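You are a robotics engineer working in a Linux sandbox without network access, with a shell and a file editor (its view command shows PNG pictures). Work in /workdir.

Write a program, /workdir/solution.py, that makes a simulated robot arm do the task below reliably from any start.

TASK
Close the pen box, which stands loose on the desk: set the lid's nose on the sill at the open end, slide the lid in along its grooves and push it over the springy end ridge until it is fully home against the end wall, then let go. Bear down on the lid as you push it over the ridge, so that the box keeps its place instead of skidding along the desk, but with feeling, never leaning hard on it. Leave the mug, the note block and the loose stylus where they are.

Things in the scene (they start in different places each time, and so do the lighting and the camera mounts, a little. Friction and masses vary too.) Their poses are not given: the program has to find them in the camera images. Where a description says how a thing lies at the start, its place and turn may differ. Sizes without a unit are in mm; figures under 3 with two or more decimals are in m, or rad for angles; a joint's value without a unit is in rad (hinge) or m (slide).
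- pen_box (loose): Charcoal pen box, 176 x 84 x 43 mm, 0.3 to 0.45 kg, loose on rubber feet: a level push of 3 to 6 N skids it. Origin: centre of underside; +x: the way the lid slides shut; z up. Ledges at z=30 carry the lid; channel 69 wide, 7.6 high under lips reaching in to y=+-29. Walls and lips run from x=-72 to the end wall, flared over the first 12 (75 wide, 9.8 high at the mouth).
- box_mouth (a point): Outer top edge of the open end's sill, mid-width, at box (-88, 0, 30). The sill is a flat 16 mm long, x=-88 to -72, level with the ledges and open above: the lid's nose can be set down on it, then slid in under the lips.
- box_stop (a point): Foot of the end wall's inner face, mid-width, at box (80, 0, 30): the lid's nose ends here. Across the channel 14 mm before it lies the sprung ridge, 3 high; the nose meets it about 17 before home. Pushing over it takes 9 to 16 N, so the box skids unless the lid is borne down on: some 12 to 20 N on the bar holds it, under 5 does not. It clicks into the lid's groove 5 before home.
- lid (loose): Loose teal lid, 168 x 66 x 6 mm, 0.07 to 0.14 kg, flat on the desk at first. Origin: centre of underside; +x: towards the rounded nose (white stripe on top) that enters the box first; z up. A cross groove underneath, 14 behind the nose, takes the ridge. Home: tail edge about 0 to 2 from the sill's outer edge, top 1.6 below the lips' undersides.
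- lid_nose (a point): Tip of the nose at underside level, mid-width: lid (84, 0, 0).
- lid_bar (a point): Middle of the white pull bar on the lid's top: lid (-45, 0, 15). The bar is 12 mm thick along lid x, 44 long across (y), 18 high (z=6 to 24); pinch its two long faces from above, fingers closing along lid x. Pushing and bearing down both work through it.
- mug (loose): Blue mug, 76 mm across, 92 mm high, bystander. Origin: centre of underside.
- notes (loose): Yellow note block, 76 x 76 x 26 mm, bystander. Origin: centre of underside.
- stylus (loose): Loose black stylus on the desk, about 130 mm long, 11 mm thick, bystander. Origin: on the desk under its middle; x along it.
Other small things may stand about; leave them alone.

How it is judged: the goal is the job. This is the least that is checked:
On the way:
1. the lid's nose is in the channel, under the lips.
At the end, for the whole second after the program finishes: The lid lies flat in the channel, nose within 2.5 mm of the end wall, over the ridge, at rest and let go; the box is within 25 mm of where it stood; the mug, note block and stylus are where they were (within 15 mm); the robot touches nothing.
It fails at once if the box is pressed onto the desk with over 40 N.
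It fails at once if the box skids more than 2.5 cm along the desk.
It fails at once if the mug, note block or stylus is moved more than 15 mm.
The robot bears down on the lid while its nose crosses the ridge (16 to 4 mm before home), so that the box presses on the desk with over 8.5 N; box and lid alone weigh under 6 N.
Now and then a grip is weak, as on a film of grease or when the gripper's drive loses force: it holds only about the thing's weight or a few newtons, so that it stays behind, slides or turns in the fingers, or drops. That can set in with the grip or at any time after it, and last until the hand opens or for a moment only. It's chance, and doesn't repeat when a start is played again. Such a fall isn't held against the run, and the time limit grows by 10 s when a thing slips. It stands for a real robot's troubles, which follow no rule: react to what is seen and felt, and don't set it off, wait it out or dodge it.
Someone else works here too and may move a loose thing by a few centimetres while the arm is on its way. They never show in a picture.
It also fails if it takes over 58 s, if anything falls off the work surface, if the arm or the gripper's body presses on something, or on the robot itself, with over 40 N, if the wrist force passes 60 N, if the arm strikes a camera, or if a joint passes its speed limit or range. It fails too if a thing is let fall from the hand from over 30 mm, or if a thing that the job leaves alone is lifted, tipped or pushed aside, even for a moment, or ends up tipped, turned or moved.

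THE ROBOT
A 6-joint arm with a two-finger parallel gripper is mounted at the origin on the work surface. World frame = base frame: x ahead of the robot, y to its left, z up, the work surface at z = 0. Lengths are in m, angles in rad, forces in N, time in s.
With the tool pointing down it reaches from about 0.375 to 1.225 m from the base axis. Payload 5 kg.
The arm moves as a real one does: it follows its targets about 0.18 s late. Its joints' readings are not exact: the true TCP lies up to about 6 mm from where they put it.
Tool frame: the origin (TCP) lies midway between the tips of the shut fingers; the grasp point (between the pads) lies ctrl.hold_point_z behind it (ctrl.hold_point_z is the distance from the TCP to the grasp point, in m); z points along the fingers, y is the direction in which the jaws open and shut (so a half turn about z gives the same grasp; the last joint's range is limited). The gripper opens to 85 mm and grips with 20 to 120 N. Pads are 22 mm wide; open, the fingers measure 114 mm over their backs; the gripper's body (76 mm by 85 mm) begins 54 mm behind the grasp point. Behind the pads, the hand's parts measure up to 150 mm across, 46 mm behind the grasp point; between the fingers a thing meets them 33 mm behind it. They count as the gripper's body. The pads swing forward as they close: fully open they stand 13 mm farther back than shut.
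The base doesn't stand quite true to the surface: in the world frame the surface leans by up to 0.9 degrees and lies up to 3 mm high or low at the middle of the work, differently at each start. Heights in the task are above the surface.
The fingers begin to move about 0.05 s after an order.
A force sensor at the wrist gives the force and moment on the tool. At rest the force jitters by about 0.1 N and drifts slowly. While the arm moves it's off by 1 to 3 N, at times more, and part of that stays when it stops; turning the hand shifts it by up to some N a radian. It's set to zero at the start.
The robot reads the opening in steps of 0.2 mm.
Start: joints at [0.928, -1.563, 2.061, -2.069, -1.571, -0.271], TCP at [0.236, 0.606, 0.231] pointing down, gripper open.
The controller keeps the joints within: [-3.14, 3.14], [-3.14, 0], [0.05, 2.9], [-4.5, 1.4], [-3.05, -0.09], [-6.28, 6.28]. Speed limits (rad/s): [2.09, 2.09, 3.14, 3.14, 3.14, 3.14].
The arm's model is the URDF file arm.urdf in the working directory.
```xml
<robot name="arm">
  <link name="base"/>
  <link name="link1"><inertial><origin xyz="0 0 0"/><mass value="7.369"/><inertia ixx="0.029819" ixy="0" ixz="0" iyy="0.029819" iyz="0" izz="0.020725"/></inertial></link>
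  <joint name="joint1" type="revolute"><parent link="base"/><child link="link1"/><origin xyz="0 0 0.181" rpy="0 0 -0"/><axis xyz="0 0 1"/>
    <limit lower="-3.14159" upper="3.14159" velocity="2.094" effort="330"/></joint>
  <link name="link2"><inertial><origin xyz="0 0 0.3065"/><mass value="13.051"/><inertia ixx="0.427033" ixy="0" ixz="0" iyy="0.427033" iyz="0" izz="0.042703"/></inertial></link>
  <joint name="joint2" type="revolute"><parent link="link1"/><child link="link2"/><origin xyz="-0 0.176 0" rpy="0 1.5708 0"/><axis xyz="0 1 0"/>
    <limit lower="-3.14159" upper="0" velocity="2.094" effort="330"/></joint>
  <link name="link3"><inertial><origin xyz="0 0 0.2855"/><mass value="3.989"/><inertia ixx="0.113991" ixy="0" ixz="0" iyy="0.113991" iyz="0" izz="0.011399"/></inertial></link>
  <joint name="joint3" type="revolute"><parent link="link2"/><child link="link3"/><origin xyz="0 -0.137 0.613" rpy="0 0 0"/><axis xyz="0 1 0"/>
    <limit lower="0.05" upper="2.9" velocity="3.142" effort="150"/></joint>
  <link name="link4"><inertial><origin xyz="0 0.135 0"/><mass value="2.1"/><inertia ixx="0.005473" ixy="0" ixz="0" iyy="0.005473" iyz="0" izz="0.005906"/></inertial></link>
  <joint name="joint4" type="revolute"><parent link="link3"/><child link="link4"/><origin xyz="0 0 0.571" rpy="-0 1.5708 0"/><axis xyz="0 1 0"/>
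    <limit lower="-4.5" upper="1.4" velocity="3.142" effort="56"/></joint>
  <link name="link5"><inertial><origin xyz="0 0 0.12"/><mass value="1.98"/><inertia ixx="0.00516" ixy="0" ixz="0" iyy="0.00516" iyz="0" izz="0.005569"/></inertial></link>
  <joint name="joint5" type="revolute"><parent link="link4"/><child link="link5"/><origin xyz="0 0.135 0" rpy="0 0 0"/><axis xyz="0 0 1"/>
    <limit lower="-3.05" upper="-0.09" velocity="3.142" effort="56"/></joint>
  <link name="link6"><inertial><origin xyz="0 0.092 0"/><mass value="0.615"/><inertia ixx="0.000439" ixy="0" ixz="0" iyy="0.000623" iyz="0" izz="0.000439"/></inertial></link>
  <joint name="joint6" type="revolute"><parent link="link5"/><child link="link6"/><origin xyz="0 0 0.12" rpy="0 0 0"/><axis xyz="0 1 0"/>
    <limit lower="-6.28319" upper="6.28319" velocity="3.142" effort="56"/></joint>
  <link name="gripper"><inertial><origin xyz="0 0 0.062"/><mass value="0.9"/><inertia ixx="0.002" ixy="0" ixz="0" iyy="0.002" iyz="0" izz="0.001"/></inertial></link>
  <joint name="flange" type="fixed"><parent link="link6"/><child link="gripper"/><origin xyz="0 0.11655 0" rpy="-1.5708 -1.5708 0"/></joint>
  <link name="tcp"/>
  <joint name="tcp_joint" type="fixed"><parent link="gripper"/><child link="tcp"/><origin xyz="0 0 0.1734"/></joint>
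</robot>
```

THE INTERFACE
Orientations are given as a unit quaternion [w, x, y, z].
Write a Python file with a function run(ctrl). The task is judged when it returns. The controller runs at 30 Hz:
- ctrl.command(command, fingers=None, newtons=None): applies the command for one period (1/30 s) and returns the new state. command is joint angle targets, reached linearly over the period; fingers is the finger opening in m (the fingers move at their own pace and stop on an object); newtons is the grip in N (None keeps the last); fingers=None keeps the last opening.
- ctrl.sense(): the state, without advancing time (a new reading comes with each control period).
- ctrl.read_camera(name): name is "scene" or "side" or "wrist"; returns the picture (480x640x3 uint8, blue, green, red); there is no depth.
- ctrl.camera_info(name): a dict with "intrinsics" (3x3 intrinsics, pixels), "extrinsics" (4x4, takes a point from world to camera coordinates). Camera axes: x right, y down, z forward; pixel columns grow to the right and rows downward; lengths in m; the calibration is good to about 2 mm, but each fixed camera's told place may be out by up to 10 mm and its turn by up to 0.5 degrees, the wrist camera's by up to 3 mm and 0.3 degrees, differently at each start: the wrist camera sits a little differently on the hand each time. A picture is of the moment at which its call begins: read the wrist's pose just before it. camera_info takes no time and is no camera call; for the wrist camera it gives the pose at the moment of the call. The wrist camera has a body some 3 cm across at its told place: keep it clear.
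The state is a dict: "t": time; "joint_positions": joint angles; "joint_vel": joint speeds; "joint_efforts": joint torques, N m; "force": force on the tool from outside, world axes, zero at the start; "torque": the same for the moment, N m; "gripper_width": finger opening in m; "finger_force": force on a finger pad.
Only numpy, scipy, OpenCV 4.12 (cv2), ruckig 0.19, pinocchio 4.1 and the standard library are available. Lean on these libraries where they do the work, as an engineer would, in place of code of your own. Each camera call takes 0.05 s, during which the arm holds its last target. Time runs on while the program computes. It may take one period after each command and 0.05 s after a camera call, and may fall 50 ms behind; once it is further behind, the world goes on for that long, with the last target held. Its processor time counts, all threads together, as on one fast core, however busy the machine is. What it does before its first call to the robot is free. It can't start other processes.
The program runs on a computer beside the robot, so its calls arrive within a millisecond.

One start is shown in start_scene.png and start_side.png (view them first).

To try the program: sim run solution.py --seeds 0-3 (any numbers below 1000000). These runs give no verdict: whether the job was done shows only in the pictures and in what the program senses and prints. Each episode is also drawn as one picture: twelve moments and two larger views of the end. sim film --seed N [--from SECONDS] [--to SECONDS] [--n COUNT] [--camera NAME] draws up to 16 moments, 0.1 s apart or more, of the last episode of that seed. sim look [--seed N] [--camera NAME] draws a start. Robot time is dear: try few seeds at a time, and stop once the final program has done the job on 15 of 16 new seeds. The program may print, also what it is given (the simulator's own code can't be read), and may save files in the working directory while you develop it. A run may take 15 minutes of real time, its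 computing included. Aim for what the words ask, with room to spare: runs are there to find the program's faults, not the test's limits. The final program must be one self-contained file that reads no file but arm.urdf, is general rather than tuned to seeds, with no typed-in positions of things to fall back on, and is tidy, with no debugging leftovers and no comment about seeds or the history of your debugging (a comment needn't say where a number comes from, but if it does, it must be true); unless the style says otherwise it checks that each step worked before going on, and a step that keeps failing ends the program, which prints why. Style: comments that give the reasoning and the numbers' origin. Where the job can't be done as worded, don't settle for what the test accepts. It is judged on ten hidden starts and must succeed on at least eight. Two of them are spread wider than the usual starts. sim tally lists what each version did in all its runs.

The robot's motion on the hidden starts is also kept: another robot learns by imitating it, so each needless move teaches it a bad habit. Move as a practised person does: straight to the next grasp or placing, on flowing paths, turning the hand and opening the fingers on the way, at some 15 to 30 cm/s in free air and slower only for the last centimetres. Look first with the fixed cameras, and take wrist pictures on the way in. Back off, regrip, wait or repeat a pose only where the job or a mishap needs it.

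View /workdir/start_scene.png

View /workdir/start_side.png

```bash
cd /workdir; ls -la; sim --help; cat arm.urdf | head -5; nproc; python -V
```

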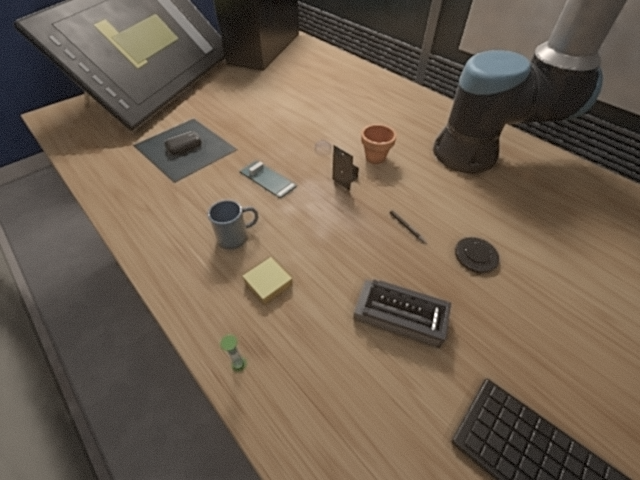

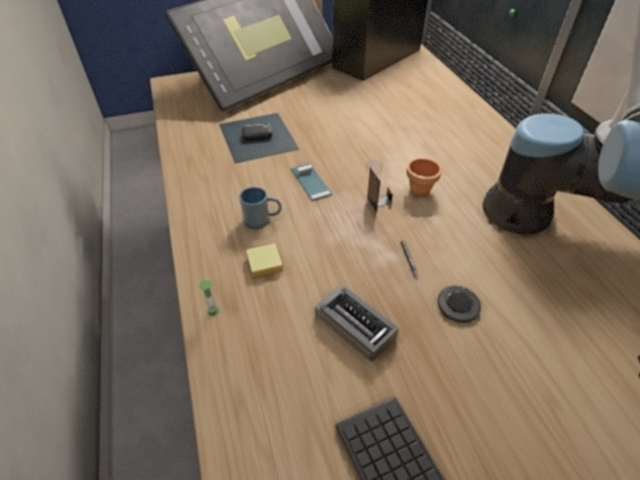

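```text
total 828
drwxr-xr-x  3 agent agent   4096 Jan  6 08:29 .
drwxr-xr-x 23 root  root    4096 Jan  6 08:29 ..
-rw-r--r--  1 agent agent   2861 Jan  1  1970 arm.urdf
drwxr-xr-x  2 agent agent   4096 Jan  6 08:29 pics
-rw-r--r--  1 agent agent 441079 Jan  1  1970 start_scene.png
-rw-r--r--  1 agent agent 385446 Jan  1  1970 start_side.png
usage: sim [-h] {run,look,film,tally} ...

positional arguments:
  {run,look,film,tally}

options:
  -h, --help            show this help message and exit
<robot name="arm">
  <link name="base"/>
  <link name="link1"><inertial><origin xyz="0 0 0"/><mass value="7.369"/><inertia ixx="0.029819" ixy="0" ixz="0" iyy="0.029819" iyz="0" izz="0.020725"/></inertial></link>
  <joint name="joint1" type="revolute"><parent link="base"/><child link="link1"/><origin xyz="0 0 0.181" rpy="0 0 -0"/><axis xyz="0 0 1"/>
    <limit lower="-3.14159" upper="3.14159" velocity="2.094" effort="330"/></joint>
4
Python 3.13.15
```

```bash
cd /workdir; sim run --help; sim look --help; sim film --help; for s in 0 1 2 3 4 5; do sim look --seed $s; done; sim look --seed 0 --camera wrist; ls pics
```

```text
usage: sim run [-h] [--seeds SEEDS] [--film] program

positional arguments:
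  program

options:
  -h, --help     show this help message and exit
  --seeds SEEDS
  --film
usage: sim look [-h] [--seed SEED] [--camera CAMERA]

options:
  -h, --help       show this help message and exit
  --seed SEED
  --camera CAMERA
usage: sim film [-h] [--seed SEED] [--from START] [--to STOP] [--n N]
                [--camera CAMERA]

options:
  -h, --help       show this help message and exit
  --seed SEED
  --from START
  --to STOP
  --n N
  --camera CAMERA
picture: /workdir/pics/look_1.png
picture: /workdir/pics/look_2.png
picture: /workdir/pics/look_3.png
picture: /workdir/pics/look_4.png
picture: /workdir/pics/look_5.png
picture: /workdir/pics/look_6.png
picture: /workdir/pics/look_7.png
look_1.png
look_2.png
look_3.png
look_4.png
look_5.png
look_6.png
look_7.png
```

```bash
cd /workdir; python -c "
import cv2,numpy as np
ims=[cv2.imread(f'pics/look_{i}.png') for i in range(1,8)]
print([i.shape for i in ims])
cv2.imwrite('m.png',np.vstack([np.hstack(ims[0:3]),np.hstack(ims[3:6])]))
"
```

View /workdir/m.png

View /workdir/pics/look_7.png

```text
[(480, 640, 3), (480, 640, 3), (480, 640, 3), (480, 640, 3), (480, 640, 3), (480, 640, 3), (480, 640, 3)]
```

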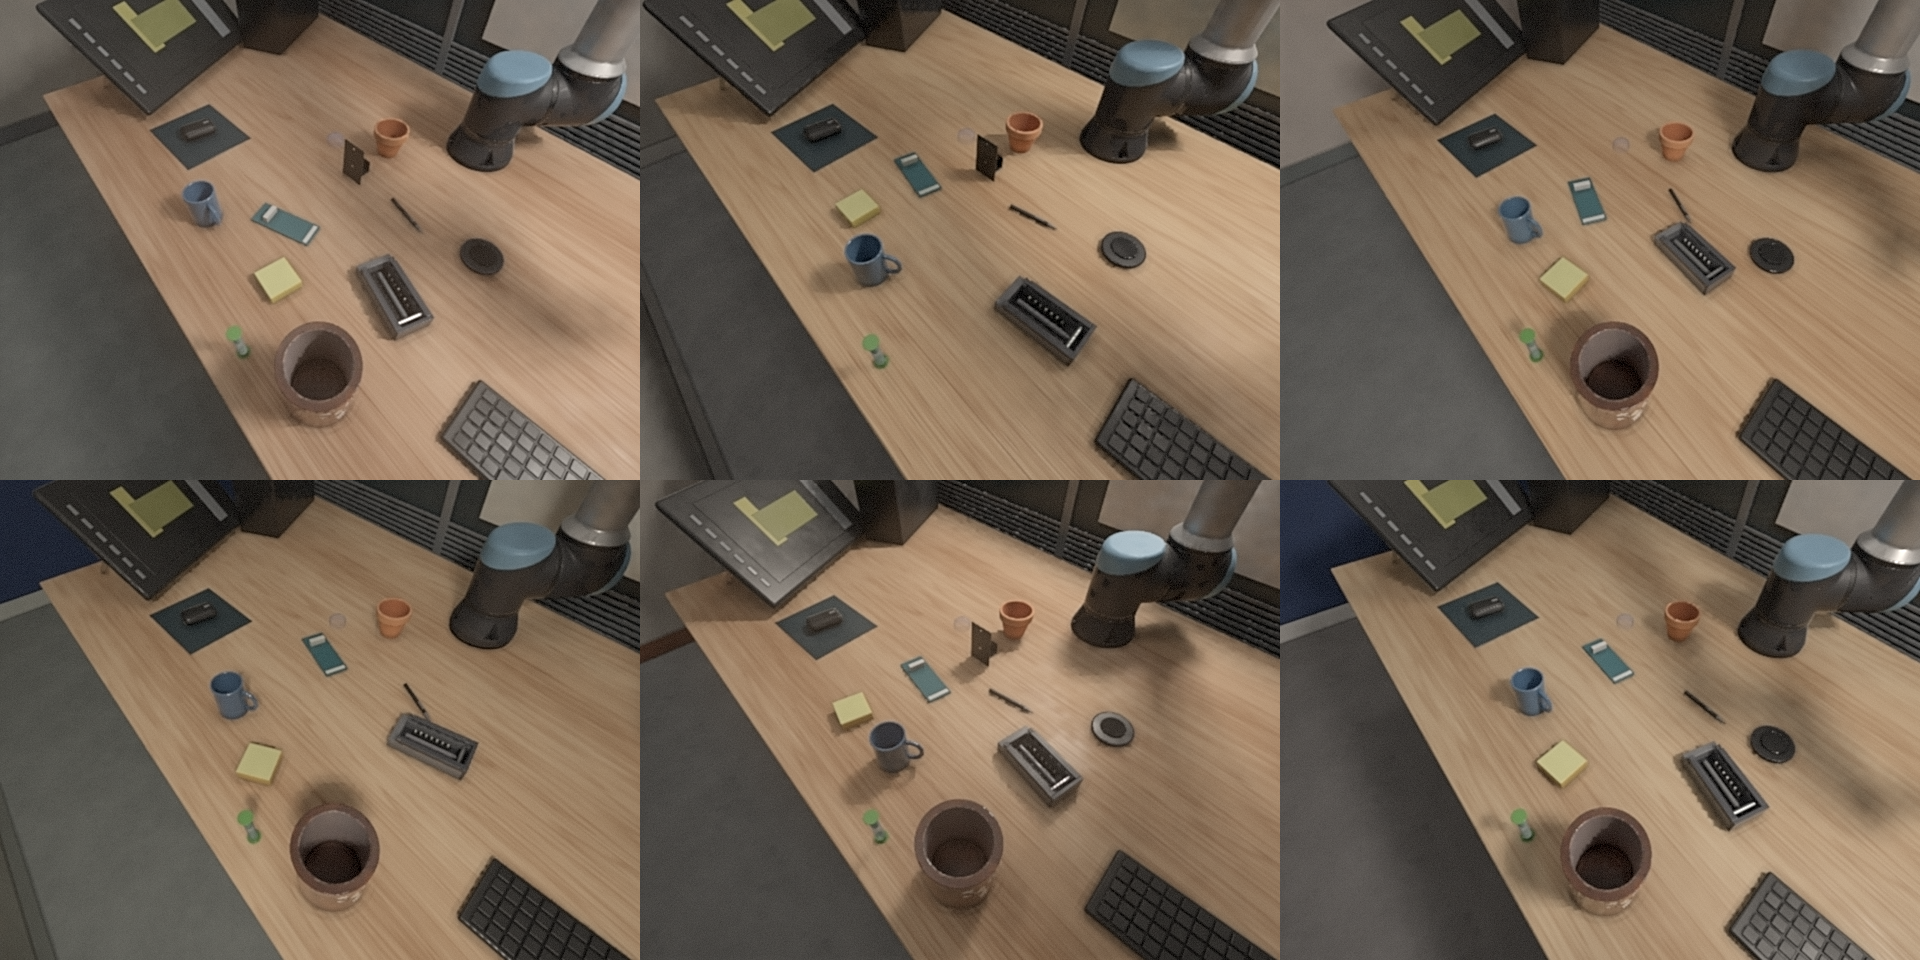

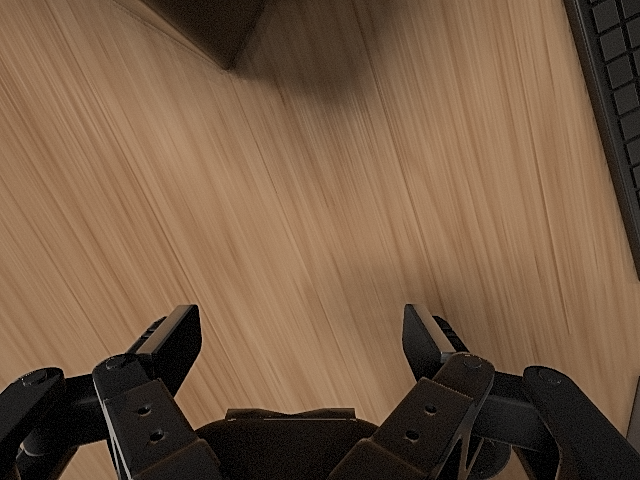

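```bash
cd /workdir; mkdir -p d; cat > p0.py <<'E'
import numpy as np, pickle, time, os
def run(ctrl):
    np.set_printoptions(precision=4,suppress=True)
    s=ctrl.sense(); print(s, ctrl.hold_point_z, [a for a in dir(ctrl) if a[0]!='_'])
    D={'s':s}
    for n in ['scene','side','wrist']:
        i=ctrl.camera_info(n); D[n]=(ctrl.read_camera(n),i)
        print(n,i, np.linalg.inv(i['extrinsics']))
    k=len([f for f in os.listdir('d') if f.startswith('start')])
    pickle.dump(D,open(f'd/start{k}.pkl','wb'))
E
sim run p0.py --seeds 0-0; ls d
```

```text
seed 0: ran (1.45 s)
  peaks (forces smoothed over 0.04 s; joint_speed as a share of its limit): {'wrist_N': 0.03, 'joint_speed': 0.0}
  printed:
    {'t': 0.0, 'joint_positions': array([ 0.928 , -1.5633,  2.0612, -2.0688, -1.5708, -0.271 ]), 'joint_vel': array([ 0.0019, -0.0011, -0.0038, -0.0011, -0.0031, -0.0002]), 'joint_efforts': array([  0.0124, -42.4362, -41.3382,  -4.1441,  -0.004 ,   0.0132]), 'force': array([0., 0., 0.]), 'torque': array([-0.    , -0.0007,  0.0004]), 'finger_force': 0.0, 'gripper_width': 0.085444} 0.0187 ['PlanningError', 'camera_info', 'command', 'hold_point_z', 'read_camera', 'sense']
    scene {'intrinsics': array([[349.9194,   0.    , 319.8844],
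           [  0.    , 349.9194, 236.7951],
           [  0.    ,   0.    ,   1.    ]]), 'extrinsics': array([[-0.7749,  0.6319,  0.0163,  0.472 ],
           [ 0.5023,  0.6311, -0.5911, -0.2525],
           [-0.3838, -0.4498, -0.8064,  1.0689],
           [ 0.    ,  0.    ,  0.    ,  1.    ]])} [[-0.7749  0.5023 -0.3838  0.9028]
     [ 0.6319  0.6311 -0.4498  0.3419]
     [ 0.0163 -0.5911 -0.8064  0.7051]
     [ 0.      0.      0.      1.    ]]
    side {'intrinsics': array([[455.5997,   0.    , 317.5585],
           [  0.    , 455.5997, 239.6949],
           [  0.    ,   0.    ,   1.    ]]), 'extrinsics': array([[-0.9713,  0.2369,  0.0211,  0.5964],
           [ 0.1584,  0.7107, -0.6854, -0.0353],
           [-0.1774, -0.6624, -0.7279,  1.258 ],
           [ 0.    ,  0.    ,  0.    ,  1.    ]])} [[-0.9713  0.1584 -0.1774  0.808 ]
     [ 0.2369  0.7107 -0.6624  0.7171]
     [ 0.0211 -0.6854 -0.7279  0.8789]
     [ 0.      0.      0.      1.    ]]
    wrist {'intrinsics': array([[339.6002,   0.    , 317.4463],
           [  0.    , 339.6002, 244.3041],
           [  0.    ,   0.    ,   1.    ]]), 'extrinsics': array([[ 0.9315, -0.3638,  0.0001, -0.0081],
           [-0.3498, -0.8955,  0.275 ,  0.5896],
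           [-0.1   , -0.2562, -0.9614,  0.5578],
           [ 0.    ,  0.    ,  0.    ,  1.    ]])} [[ 0.9315 -0.3498 -0.1     0.2695]
     [-0.3638 -0.8955 -0.2562  0.668 ]
     [ 0.0001  0.275  -0.9614  0.3741]
     [ 0.      0.      0.      1.    ]]
1 run
start0.pkl
```

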